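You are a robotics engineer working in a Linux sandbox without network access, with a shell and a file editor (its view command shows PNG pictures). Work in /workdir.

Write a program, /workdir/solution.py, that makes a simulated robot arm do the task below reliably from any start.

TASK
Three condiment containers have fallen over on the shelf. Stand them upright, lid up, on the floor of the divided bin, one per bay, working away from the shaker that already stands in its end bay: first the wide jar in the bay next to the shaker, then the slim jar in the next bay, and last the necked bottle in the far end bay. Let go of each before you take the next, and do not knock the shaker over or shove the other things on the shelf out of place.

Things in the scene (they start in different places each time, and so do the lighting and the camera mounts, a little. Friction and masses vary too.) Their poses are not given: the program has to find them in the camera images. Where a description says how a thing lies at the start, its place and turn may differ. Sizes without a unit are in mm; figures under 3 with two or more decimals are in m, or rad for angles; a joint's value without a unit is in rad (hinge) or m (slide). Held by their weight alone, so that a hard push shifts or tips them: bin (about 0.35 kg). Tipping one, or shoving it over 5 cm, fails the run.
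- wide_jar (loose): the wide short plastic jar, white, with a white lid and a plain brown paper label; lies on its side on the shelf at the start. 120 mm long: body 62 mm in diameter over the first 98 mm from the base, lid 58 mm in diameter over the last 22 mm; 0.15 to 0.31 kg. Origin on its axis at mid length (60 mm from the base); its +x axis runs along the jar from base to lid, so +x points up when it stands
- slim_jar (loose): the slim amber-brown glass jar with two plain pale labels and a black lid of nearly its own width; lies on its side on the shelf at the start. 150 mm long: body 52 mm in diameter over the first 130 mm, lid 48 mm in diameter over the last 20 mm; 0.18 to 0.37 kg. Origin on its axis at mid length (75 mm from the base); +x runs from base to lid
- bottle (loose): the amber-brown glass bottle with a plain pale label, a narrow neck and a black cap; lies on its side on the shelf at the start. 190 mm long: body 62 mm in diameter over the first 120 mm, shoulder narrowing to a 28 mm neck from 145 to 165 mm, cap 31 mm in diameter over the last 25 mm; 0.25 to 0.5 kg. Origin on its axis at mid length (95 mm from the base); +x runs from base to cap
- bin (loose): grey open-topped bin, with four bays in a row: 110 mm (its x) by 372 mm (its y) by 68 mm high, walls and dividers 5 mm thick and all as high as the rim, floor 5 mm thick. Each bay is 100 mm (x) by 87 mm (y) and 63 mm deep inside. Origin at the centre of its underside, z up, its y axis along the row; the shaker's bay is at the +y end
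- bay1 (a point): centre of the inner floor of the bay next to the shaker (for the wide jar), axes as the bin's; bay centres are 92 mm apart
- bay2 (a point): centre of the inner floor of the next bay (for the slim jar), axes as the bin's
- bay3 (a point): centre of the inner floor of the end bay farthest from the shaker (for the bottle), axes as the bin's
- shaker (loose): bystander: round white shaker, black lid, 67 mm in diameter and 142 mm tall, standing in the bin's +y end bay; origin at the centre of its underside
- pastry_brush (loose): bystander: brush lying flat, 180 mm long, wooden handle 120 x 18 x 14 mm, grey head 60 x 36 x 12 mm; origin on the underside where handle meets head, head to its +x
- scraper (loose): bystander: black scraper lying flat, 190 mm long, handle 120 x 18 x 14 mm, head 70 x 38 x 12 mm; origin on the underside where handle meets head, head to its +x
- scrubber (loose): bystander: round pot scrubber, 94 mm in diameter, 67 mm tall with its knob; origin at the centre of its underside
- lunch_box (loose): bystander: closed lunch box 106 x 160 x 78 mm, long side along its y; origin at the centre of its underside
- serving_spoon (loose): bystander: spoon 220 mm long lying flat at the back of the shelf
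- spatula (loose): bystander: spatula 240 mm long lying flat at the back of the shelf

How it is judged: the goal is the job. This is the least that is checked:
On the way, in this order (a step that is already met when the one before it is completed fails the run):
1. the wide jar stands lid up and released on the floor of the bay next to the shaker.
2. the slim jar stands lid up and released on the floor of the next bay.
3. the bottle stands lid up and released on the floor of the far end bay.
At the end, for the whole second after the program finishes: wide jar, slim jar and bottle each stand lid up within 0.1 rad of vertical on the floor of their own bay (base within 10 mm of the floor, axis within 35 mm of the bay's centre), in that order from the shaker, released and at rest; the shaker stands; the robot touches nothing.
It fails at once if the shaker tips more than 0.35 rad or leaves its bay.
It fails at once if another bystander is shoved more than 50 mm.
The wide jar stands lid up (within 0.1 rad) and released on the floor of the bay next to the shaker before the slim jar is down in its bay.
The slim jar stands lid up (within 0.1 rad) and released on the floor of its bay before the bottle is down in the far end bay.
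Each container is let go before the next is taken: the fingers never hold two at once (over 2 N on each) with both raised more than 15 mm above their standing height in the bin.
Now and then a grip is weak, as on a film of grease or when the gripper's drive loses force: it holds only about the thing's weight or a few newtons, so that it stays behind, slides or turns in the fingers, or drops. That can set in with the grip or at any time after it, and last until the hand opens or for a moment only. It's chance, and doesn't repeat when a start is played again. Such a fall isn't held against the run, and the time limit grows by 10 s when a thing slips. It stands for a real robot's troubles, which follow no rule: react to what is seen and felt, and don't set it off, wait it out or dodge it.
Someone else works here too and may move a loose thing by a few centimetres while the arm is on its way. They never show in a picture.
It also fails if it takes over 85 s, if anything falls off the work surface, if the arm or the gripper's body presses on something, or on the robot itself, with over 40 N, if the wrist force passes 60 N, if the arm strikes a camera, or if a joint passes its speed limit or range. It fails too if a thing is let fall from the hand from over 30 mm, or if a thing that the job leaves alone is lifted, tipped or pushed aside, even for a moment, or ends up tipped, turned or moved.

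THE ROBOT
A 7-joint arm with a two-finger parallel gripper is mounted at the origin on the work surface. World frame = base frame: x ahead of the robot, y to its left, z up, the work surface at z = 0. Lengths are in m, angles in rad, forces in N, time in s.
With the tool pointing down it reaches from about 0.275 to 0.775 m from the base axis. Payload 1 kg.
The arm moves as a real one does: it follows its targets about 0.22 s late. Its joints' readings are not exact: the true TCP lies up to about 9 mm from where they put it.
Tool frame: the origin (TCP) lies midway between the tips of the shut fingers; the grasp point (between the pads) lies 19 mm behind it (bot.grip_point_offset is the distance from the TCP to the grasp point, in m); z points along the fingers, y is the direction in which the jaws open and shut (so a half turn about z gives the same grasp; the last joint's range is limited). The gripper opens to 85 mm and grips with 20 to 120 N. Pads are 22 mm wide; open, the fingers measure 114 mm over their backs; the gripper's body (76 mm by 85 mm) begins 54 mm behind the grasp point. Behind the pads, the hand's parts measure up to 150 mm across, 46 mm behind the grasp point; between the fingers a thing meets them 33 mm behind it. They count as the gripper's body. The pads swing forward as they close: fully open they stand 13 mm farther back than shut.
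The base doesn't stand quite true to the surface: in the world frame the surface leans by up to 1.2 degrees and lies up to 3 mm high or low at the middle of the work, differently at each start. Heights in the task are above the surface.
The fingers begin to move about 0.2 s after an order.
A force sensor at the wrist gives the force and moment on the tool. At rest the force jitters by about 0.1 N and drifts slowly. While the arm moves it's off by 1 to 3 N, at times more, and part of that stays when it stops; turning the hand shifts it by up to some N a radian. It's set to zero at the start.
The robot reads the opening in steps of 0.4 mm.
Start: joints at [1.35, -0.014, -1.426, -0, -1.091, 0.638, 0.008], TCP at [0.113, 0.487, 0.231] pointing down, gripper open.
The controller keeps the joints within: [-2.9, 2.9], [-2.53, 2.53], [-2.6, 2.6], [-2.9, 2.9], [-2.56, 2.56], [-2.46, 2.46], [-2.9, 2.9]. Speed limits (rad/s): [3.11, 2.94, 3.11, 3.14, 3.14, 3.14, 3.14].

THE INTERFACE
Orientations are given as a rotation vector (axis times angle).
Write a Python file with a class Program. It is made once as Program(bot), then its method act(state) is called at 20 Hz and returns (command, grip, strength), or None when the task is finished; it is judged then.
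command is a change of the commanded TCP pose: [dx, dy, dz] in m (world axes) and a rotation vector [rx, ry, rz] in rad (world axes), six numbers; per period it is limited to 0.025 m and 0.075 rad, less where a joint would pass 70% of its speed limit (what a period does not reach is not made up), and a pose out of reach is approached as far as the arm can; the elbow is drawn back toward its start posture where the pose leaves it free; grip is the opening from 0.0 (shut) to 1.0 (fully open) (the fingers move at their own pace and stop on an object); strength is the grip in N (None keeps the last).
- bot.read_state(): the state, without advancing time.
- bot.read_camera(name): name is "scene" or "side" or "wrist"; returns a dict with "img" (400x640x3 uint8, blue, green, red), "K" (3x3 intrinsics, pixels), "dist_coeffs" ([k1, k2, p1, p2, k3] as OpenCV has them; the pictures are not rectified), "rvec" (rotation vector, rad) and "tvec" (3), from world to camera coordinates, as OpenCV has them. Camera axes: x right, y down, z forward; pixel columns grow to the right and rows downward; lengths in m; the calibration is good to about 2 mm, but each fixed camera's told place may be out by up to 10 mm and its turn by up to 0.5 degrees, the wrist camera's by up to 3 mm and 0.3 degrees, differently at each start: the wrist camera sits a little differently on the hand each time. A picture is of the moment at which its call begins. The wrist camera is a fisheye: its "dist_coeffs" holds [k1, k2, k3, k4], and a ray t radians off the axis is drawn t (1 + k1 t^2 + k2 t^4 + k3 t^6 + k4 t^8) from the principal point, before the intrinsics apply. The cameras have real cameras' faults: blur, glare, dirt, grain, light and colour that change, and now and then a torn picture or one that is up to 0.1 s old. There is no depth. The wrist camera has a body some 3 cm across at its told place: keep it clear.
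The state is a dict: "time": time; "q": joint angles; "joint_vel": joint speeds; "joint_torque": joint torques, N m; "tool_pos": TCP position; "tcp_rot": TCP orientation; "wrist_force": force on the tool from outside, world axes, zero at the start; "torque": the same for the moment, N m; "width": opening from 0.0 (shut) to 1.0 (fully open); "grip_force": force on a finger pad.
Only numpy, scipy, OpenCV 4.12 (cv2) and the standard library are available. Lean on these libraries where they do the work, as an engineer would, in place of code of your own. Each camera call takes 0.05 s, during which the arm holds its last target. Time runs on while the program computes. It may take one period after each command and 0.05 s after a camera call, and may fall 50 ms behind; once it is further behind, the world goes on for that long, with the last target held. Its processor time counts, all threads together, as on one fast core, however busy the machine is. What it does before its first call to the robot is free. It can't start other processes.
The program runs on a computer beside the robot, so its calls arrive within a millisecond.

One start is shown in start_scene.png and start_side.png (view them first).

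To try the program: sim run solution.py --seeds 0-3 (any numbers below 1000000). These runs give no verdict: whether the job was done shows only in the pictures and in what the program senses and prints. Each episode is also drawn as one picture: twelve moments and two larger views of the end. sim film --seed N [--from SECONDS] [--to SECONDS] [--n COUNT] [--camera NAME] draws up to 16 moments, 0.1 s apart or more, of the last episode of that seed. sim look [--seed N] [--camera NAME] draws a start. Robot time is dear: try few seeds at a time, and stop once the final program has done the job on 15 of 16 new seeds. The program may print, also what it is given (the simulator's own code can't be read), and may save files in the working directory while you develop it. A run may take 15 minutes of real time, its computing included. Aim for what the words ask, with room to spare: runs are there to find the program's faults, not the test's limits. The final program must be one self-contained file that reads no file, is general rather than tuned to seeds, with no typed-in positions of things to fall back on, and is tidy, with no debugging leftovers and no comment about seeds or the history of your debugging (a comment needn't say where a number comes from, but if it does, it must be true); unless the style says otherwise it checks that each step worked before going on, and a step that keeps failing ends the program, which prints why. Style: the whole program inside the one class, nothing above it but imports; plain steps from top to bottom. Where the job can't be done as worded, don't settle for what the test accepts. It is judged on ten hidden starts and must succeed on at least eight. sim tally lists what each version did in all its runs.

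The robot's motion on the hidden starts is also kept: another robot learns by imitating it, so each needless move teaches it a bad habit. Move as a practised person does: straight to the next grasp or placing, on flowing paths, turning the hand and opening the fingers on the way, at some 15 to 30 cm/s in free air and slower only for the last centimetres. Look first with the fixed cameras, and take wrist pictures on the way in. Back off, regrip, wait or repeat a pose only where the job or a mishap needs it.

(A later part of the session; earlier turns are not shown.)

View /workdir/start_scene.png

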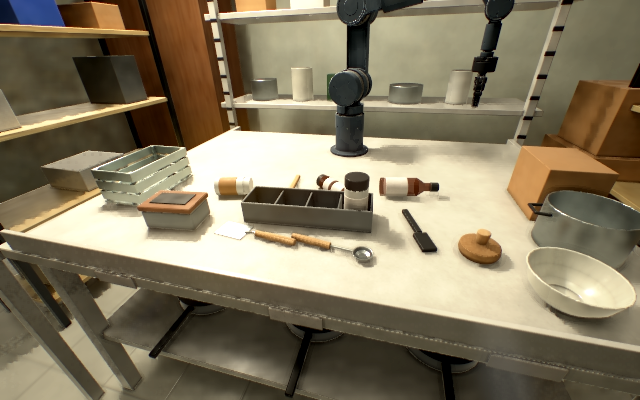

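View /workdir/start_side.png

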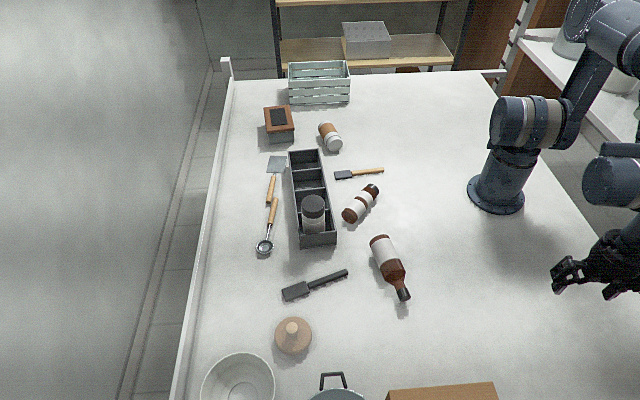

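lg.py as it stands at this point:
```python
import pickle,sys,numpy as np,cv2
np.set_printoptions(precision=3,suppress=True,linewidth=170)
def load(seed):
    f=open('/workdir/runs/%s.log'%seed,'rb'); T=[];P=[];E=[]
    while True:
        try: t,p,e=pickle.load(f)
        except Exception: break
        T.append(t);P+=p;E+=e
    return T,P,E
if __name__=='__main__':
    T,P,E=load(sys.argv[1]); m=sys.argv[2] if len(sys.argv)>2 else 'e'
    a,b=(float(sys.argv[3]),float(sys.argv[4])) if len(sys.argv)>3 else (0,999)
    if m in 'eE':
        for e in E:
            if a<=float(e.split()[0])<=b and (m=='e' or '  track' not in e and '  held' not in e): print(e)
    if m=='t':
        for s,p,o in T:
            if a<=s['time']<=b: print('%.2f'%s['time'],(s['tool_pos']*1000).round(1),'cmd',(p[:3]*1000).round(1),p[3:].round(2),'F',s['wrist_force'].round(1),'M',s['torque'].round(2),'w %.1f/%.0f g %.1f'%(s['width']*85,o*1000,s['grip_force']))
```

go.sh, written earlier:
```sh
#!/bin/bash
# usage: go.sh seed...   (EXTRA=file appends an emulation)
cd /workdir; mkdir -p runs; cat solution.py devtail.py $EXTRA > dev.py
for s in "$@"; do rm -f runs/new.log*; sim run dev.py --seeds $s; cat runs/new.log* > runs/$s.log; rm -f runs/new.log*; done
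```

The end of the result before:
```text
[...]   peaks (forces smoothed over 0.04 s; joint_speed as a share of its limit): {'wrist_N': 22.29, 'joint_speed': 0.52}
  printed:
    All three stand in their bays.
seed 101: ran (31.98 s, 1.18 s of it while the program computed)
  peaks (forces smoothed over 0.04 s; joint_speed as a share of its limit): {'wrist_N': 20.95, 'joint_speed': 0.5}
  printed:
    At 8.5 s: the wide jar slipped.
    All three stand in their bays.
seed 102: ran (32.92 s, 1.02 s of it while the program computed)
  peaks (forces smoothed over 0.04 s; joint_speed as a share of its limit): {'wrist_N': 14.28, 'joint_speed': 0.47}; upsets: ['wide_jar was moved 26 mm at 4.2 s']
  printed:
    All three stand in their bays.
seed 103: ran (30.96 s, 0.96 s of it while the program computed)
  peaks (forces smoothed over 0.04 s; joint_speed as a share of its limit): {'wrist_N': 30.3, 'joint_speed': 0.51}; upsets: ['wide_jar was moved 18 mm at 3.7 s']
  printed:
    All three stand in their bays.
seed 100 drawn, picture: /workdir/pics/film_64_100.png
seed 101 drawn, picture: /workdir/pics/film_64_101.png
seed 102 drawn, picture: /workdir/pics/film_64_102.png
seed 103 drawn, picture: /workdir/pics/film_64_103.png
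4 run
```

```bash
cd /workdir && cat > ends.py <<'E'
import cv2,glob,sys,numpy as np
ims=[]
for s in sys.argv[1:]:
    f=sorted(glob.glob('pics/film_*_%s.png'%s),key=lambda x:int(x.split('_')[1]))[-1]; im=cv2.imread(f)
    a=cv2.resize(im[450:675,900:1200][60:190,30:270],None,fx=2.5,fy=2.5,interpolation=cv2.INTER_CUBIC); b=cv2.resize(im[700:1125,700:1060],(275,325))
    c=np.hstack([a,b]); cv2.putText(c,s,(3,22),0,.8,(0,255,255),2); ims.append(c)
while len(ims)%2: ims.append(ims[0]*0)
cv2.imwrite('m.png',np.vstack([np.hstack(ims[i:i+2]) for i in range(0,len(ims),2)]))
E
python ends.py 100 101 102 103; sim film --seed 101 --from 7.6 --to 10.6 --n 12 --camera wrist
```

View /workdir/m.png

```text
picture: /workdir/pics/part_1_101.png
```

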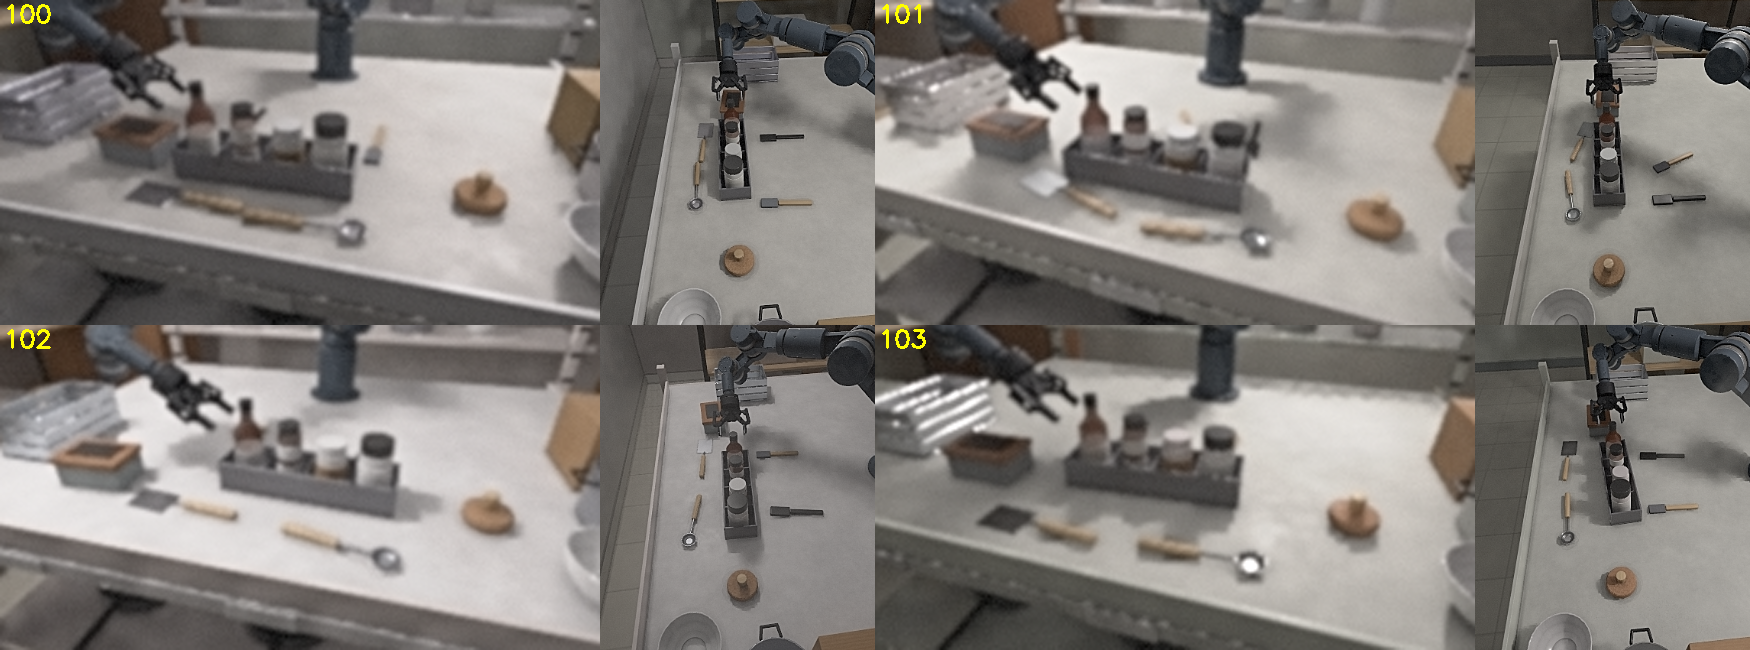

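View /workdir/pics/part_1_101.png

```bash
cd /workdir && sim run solution.py --seeds 104-107
```

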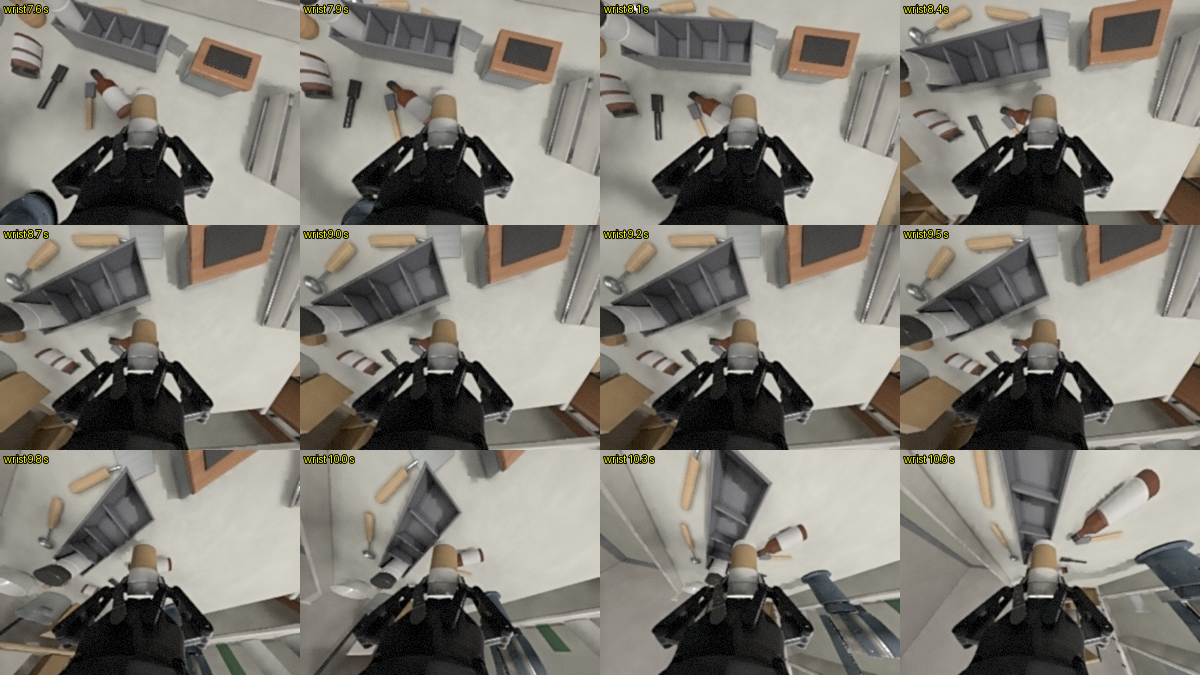

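```text
seed 104: ran (29.3 s, 0.9 s of it while the program computed)
  peaks (forces smoothed over 0.04 s; joint_speed as a share of its limit): {'wrist_N': 21.39, 'joint_speed': 0.41}
  printed:
    At 15.1 s: the slim jar slipped.
    All three stand in their bays.
seed 105: ran (45.38 s, 1.77 s of it while the program computed)
  peaks (forces smoothed over 0.04 s; joint_speed as a share of its limit): {'wrist_N': 55.46, 'joint_speed': 0.51}; upsets: ['wide_jar was moved 29 mm at 2.3 s']
  printed:
    At 25.1 s: the bottle met the rim.
    At 27.0 s: the bottle met the rim.
    At 29.0 s: the bottle met the rim.
    At 30.0 s: the bottle met the rim.
    At 32.0 s: the bottle met the rim.
    At 34.6 s: the bottle is back on the shelf for a new grip.
    All three stand in their bays.
seed 106: ran (28.82 s, 0.88 s of it while the program computed)
  peaks (forces smoothed over 0.04 s; joint_speed as a share of its limit): {'wrist_N': 16.31, 'joint_speed': 0.51}
  printed:
    All three stand in their bays.
seed 107: ran (29.71 s, 0.91 s of it while the program computed)
  peaks (forces smoothed over 0.04 s; joint_speed as a share of its limit): {'wrist_N': 26.87, 'joint_speed': 0.57}
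  printed:
    All three stand in their bays.
seed 104 drawn, picture: /workdir/pics/film_68_104.png
seed 105 drawn, picture: /workdir/pics/film_68_105.png
seed 106 drawn, picture: /workdir/pics/film_68_106.png
seed 107 drawn, picture: /workdir/pics/film_68_107.png
4 run
```

```bash
cd /workdir && sim film --seed 105 --from 21.5 --to 29 --n 16 --camera scene; sim film --seed 105 --from 21.5 --to 29 --n 16 --camera wrist;  sim film --seed 105 --from 21.5 --to 29 --n 16 --camera side; sim tally | tail -2; cp solution.py v9.py; ./go.sh 105
```

```text
picture: /workdir/pics/part_2_105.png
picture: /workdir/pics/part_3_105.png
picture: /workdir/pics/part_4_105.png
version 15, dev.py: 1 runs, on seeds 24; peak wrist force 40 N, highest fall 0 mm, largest shift of a thing to be left alone 0 mm
version 16, solution.py as it stands: 8 runs, on seeds 100-107; peak wrist force 56 N, highest fall 0 mm, largest shift of a thing to be left alone 9 mm
seed 105: ran (28.68 s, 0.38 s of it while the program computed)
  peaks (forces smoothed over 0.04 s; joint_speed as a share of its limit): {'wrist_N': 15.94, 'joint_speed': 0.51}; upsets: ['wide_jar was moved 29 mm at 1.8 s']
  printed:
    All three stand in their bays.
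seed 105 drawn, picture: /workdir/pics/film_69_105.png
1 run
```

View /workdir/pics/part_2_105.png

View /workdir/pics/part_3_105.png

View /workdir/pics/part_4_105.png

```bash
cd /workdir && export OMP_NUM_THREADS=1 OPENBLAS_NUM_THREADS=1 && python lg.py 105 e 9 29 | cut -c1-190
```

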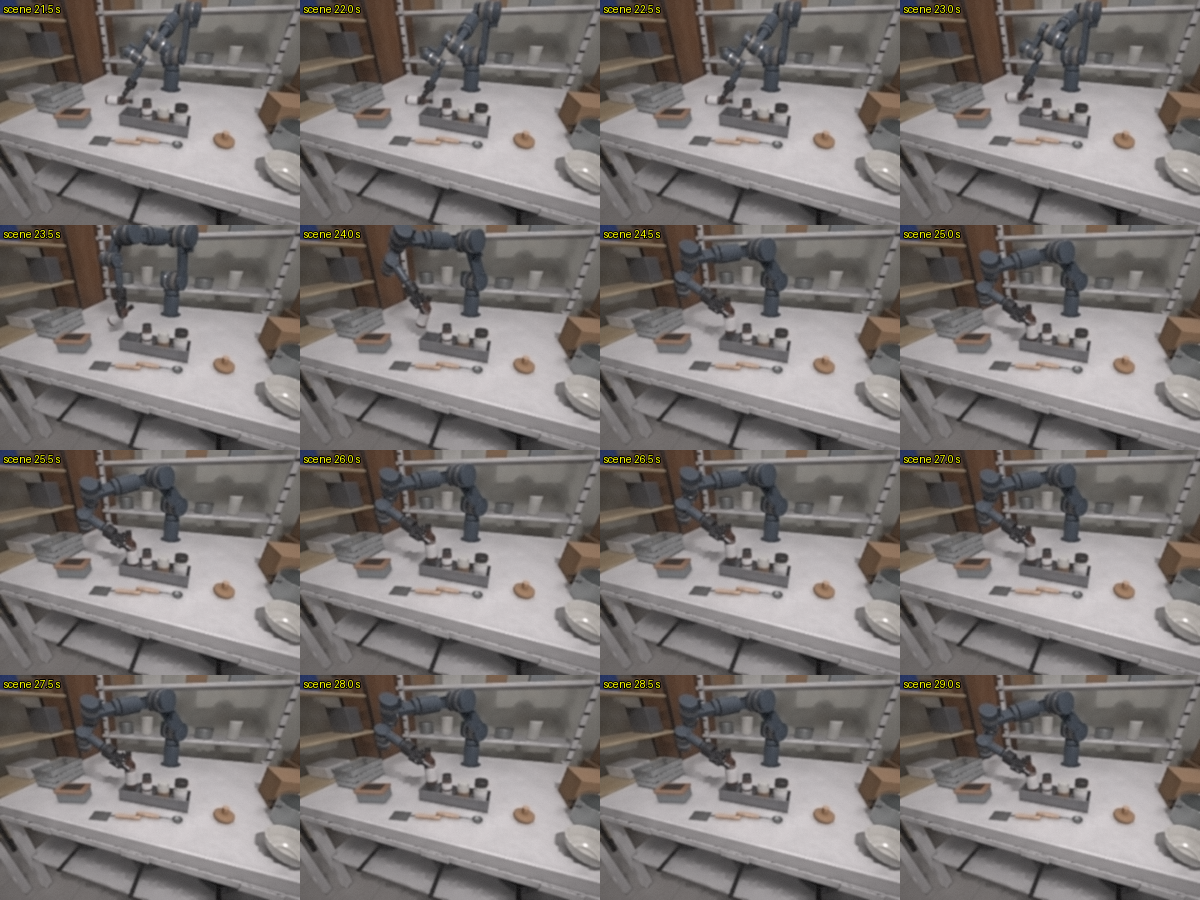

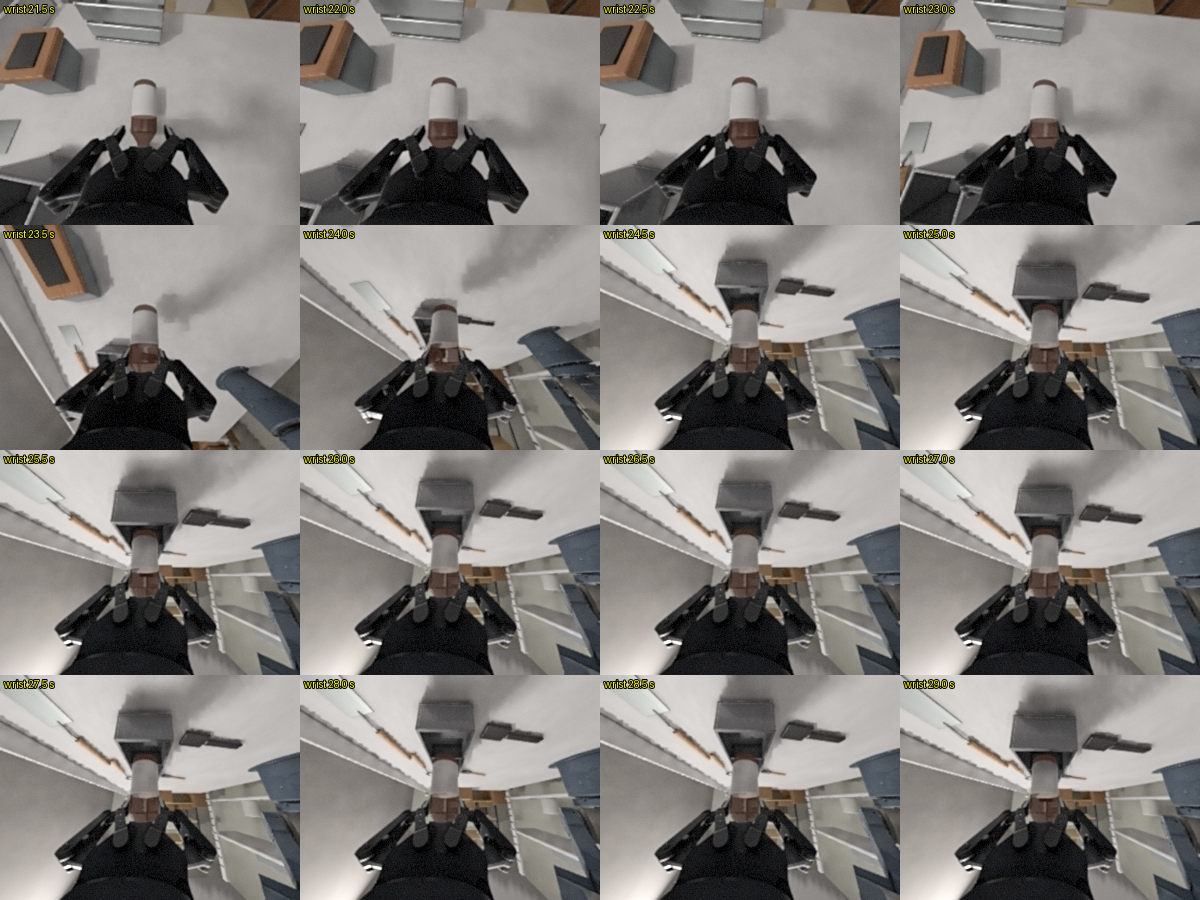

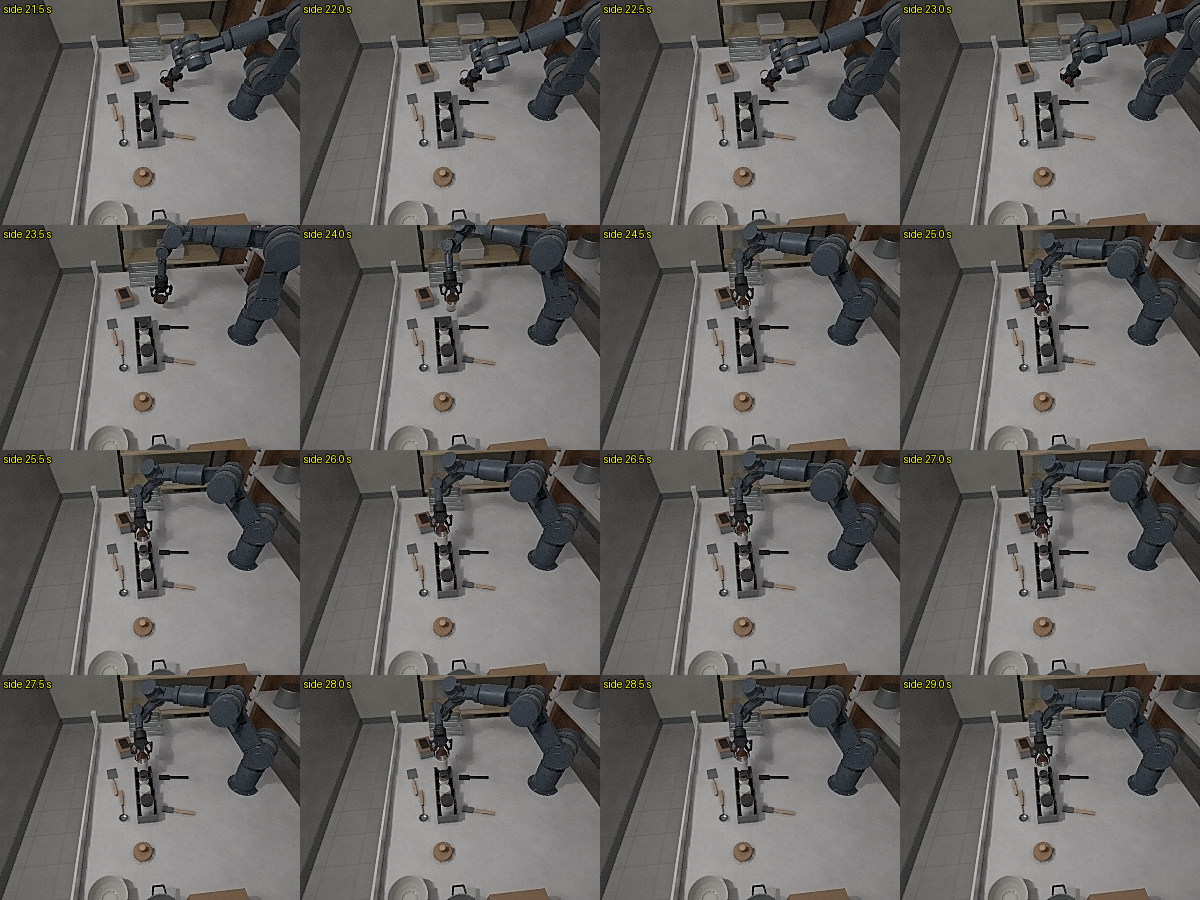

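```text
9.08 OPEN [ 0.612  0.084  0.084 -1.568  0.912] [ 0.612  0.084  0.084 -1.566  0.913]
9.13   track again lunch box [ 7.175e+02 -4.119e+02 -6.000e-01] [ 722.7 -410.7   -2.2]
9.13   track again slim jar [520.5  -8.2  25.7] [525.3  -6.5  24.2]
9.13   track again bottle [ 432.2 -384.    31.8] [ 437.6 -379.7   33.2]
9.38 STAND wide jar off [-0.1 -1.   0.1] [-0.001  0.01   1.   ] shift [ 5.  4.  1.  3. -0. -8.]
9.38 GRASP slim jar B 0.45 0.09 open 0.08 room 0.025 [ 0.443 -0.004  0.007 -0.029 -0.45 ] place -2.168 cpu 0.032
9.38 MOVE [ 0.443 -0.004  0.007 -0.029 -0.45 ] T 3.25 gate 2.125 top 0.146 cpu 0.016
9.93   track slim jar n 2 share 0.515 score 1.133 [521.   -4.5  25.7] [-0.999  0.043 -0.001] -> [522.2  -5.7  26.4] ms 36
9.93   track scraper n 2 share 0.0 score 0.551 [ 4.238e+02 -1.102e+02  1.000e-01] [0.114 0.993 0.   ] -> [ 4.367e+02 -1.130e+02  1.000e-01] ms 20
10.08   track slim jar n 2 share 0.549 score 1.195 [521.2  -5.1  25.5] [-0.999  0.051 -0.003] -> [521.2  -5.1  25.5] ms 40
10.08   track scraper n 1 share 0.655 score 1.22 [ 437.2 -115.7    0.6] [0.113 0.994 0.   ] -> [ 437.2 -115.7    0.6] ms 8
10.23   track slim jar n 1 share 0.614 score 1.334 [521.5  -5.7  25.3] [-0.999  0.047 -0.003] -> [521.5  -5.7  25.3] ms 20
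10.23   track scraper n 2 share 0.573 score 1.237 [ 436.4 -114.6   -0.7] [0.112 0.994 0.   ] -> [ 436.4 -114.6   -0.7] ms 44
10.48   track slim jar n 2 share 0.6 score 1.306 [522.1  -6.6  25.5] [-1.     0.017 -0.003] -> [521.5  -5.7  25.3] ms 56
10.48   track scraper n 2 share 0.56 score 1.278 [ 435.9 -115.4   -2.7] [ 0.107  0.994 -0.   ] -> [ 436.4 -114.6   -0.7] ms 44
10.73   track slim jar n 2 share 0.59 score 1.336 [523.3  -8.6  26.1] [-0.998  0.058 -0.004] -> [522.1  -6.9  25.4] ms 56
10.73   track scraper n 1 share 0.625 score 1.37 [ 436.4 -115.5   -4.2] [ 0.101  0.995 -0.   ] -> [ 435.9 -115.4   -2.7] ms 8
10.98   track slim jar n 1 share 0.676 score 1.378 [524.4  -9.6  27. ] [-0.998  0.056 -0.005] -> [523.1  -8.5  25.9] ms 12
10.98   track scraper n 1 share 0.6 score 1.335 [ 437.7 -116.1   -5. ] [ 0.099  0.995 -0.   ] -> [ 436.4 -115.5   -4.2] ms 8
11.23   track slim jar n 1 share 0.733 score 1.465 [524.9  -8.8  26.8] [-0.999  0.041 -0.007] -> [524.4  -9.6  27. ] ms 16
11.23   track scraper n 1 share 0.65 score 1.366 [ 438.9 -116.    -5.6] [ 0.103  0.995 -0.   ] -> [ 437.7 -116.1   -5. ] ms 8
11.48   track slim jar n 1 share 0.795 score 1.542 [526.3  -8.5  28.5] [-1.     0.023 -0.009] -> [524.9  -8.8  26.8] ms 12
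11.48   track scraper n 1 share 0.6 score 1.392 [ 440.2 -116.1   -3.9] [ 0.109  0.994 -0.   ] -> [ 438.9 -116.    -5.6] ms 8
11.73   track slim jar n 1 share 0.786 score 1.545 [527.5  -8.6  29.2] [-1.     0.03  -0.008] -> [526.3  -8.5  28.5] ms 12
11.73   track scraper n 1 share 0.733 score 1.042 [ 444.4 -115.5   -5.2] [ 0.139  0.99  -0.001] -> [ 440.2 -116.1   -3.9] ms 8
11.98   track slim jar n 1 share 0.895 score 1.619 [527.5  -8.8  29.3] [-0.999  0.039 -0.007] -> [527.5  -8.6  29.2] ms 12
11.98   track scraper n 1 share 0.793 score 1.093 [ 446.6 -116.    -5.6] [ 0.134  0.991 -0.001] -> [ 444.4 -115.5   -5.2] ms 4
12.23   track slim jar n 1 share 0.876 score 1.546 [527.3  -8.4  30. ] [-0.999  0.039 -0.008] -> [527.5  -8.8  29.3] ms 16
12.23   track scraper n 1 share 0.786 score 1.027 [ 446.9 -116.2   -5. ] [ 0.137  0.991 -0.001] -> [ 446.6 -116.    -5.6] ms 12
13.03 CLOSE
13.48 GRIPPED 0.05 47.604 [82.   0.  20.3] [-0.903  0.    -0.431]
13.48 MOVE [ 0.621 -0.009  0.089 -2.168  1.126] T 3.9 gate 2.462 top 0.19 cpu 0.036
13.93   held 0
14.23   held 0
14.53   held 1
14.83   held 2
15.13   held 5
15.43   held line scene [0.68, 0.7] miss [ 0.3 -0.2  1. ] [-0.002 -0.005  0.003] bin [611.9  23.3   1. ] -0.004 ms 35
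15.63   held line side [0.62, 0.63] miss [-1.2  0.3  0.3] [-0.01  -0.006  0.003] bin [613.4  23.8   1.4] -0.005 ms 32
15.83   held line scene [0.71, 0.81] miss [-0.1 -0.6 -0.1] [-0.004 -0.01   0.004] bin [613.6  24.6   1.7] -0.005 ms 40
16.03   held line side [0.62, 0.63] miss [0.7 0.4 0.5] [-0.002 -0.011  0.003] bin [612.9  24.4   1.2] -0.006 ms 32
16.23   held 7
16.43   held line scene [0.71, 0.77] miss [0.9 0.  0.7] [-0.002 -0.007  0.   ] bin [613.   24.8   1.3] -0.005 ms 20
16.63   held line side [0.73, 0.67] miss [0.7 1.  0.1] [-0.001 -0.007  0.   ] bin [613.   24.8   1.5] -0.003 ms 32
17.93 OPEN [ 0.623 -0.006  0.092 -2.169  1.127] [ 0.623 -0.007  0.093 -2.168  1.126]
17.98   track again lunch box [ 722.7 -410.7   -2.2] [ 723.4 -409.1   -2.7]
17.98   track again bottle [ 437.6 -379.7   33.2] [ 438.9 -377.8   33. ]
18.23 STAND slim jar off [1.6 1.3 1.9] [-0.033 -0.01   0.999] shift [ 5.  7.  2.  4.  1. -9.]
18.23 GRASP bottle B 0.55 0.104 open 0.085 room 0.033 [ 0.425 -0.285  0.017 -1.425 -0.55 ] place -1.566 cpu 0.048
18.23 MOVE [ 0.425 -0.285  0.017 -1.425 -0.55 ] T 3.1 gate 1.974 top 0.122 cpu 0.028
19.43   track bottle n 3 share 0.271 score 0.825 [ 474.4 -373.4   36.5] [-0.443  0.896  0.001] -> [ 438.9 -377.8   33. ] ms 32
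19.58   track bottle n 1 share 0.751 score 1.269 [ 435.  -382.2   28.3] [-0.143  0.99  -0.   ] -> [ 435.  -382.2   28.3] ms 12
19.73   track bottle n 1 share 0.757 score 1.542 [ 435.6 -382.5   27.9] [-0.148  0.989 -0.001] -> [ 435.6 -382.5   27.9] ms 12
19.88   track bottle n 1 share 0.717 score 1.526 [ 436.8 -382.2   28.8] [-0.152  0.988 -0.001] -> [ 435.6 -382.5   27.9] ms 12
20.13   track bottle n 2 share 0.589 score 1.381 [ 437.9 -382.7   30.7] [-0.152  0.988 -0.003] -> [ 436.8 -382.2   28.8] ms 48
20.38   track bottle n 2 share 0.599 score 1.383 [ 438.5 -381.8   33. ] [-0.152  0.988 -0.006] -> [ 437.9 -382.8   30.7] ms 52
20.63   track bottle n 1 share 0.802 score 1.562 [ 438.3 -380.4   35.8] [-0.143  0.99  -0.008] -> [ 438.5 -381.8   33. ] ms 16
20.88   track bottle n 1 share 0.848 score 1.455 [ 438.3 -380.5   35.7] [-0.142  0.99  -0.008] -> [ 438.3 -380.5   35.7] ms 12
21.53 CLOSE
21.93 GRIPPED 0.06 47.094 [88.3  0.  28.4] [-0.858  0.    -0.514]
21.93 MOVE [ 0.613 -0.092  0.097 -1.566  1.031] T 3.15 gate 1.699 top 0.196 cpu 0.02
22.38   held 0
22.68   held 1
22.98   held 3
23.28   held line scene [0.7, 0.7] miss [ 1.4  1.2 -7.7] [ 0.002 -0.009  0.009] bin [610.8  23.4   8.4] -0.003 ms 32
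23.48   held line side [0.69, 0.63] miss [ 0.9  1.4 -2.4] [-0.003 -0.     0.   ] bin [610.1  22.8   9.6] -0.004 ms 20
23.68   held line scene [0.68, 0.8] miss [-1.2  0.5  1.3] [ 0.001 -0.011  0.004] bin [610.   21.8   8.9] -0.003 ms 20
23.88   held line side [0.69, 0.64] miss [-1.   0.7  0.6] [-0.002 -0.01   0.001] bin [611.1  22.4   8.6] -0.004 ms 36
24.08   held 3
25.68 OPEN [ 0.612 -0.094  0.104 -1.565  1.03 ] [ 0.612 -0.094  0.105 -1.566  1.031]
25.73   track again lunch box [ 723.4 -409.1   -2.7] [ 720.8 -412.1    3.7]
25.98 STAND bottle off [-1.1  3.4 -0.5] [ 0.006 -0.021  1.   ] shift [ 3.  4.  9.  2. -1. -2.]
27.28 STAND wide jar off [ 0.1 -0.6  0.4] [ 0.005 -0.001  1.   ] shift [ 3.  4.  9.  2. -1. -2.]
27.28 STAND slim jar off [1.8 3.3 1.5] [-0.014 -0.016  1.   ] shift [ 3.  4.  9.  2. -1. -2.]
27.28 STAND bottle off [ 1.4  5.5 -0.6] [-0.002 -0.012  1.   ] shift [ 3.  4.  9.  2. -1. -2.]
```

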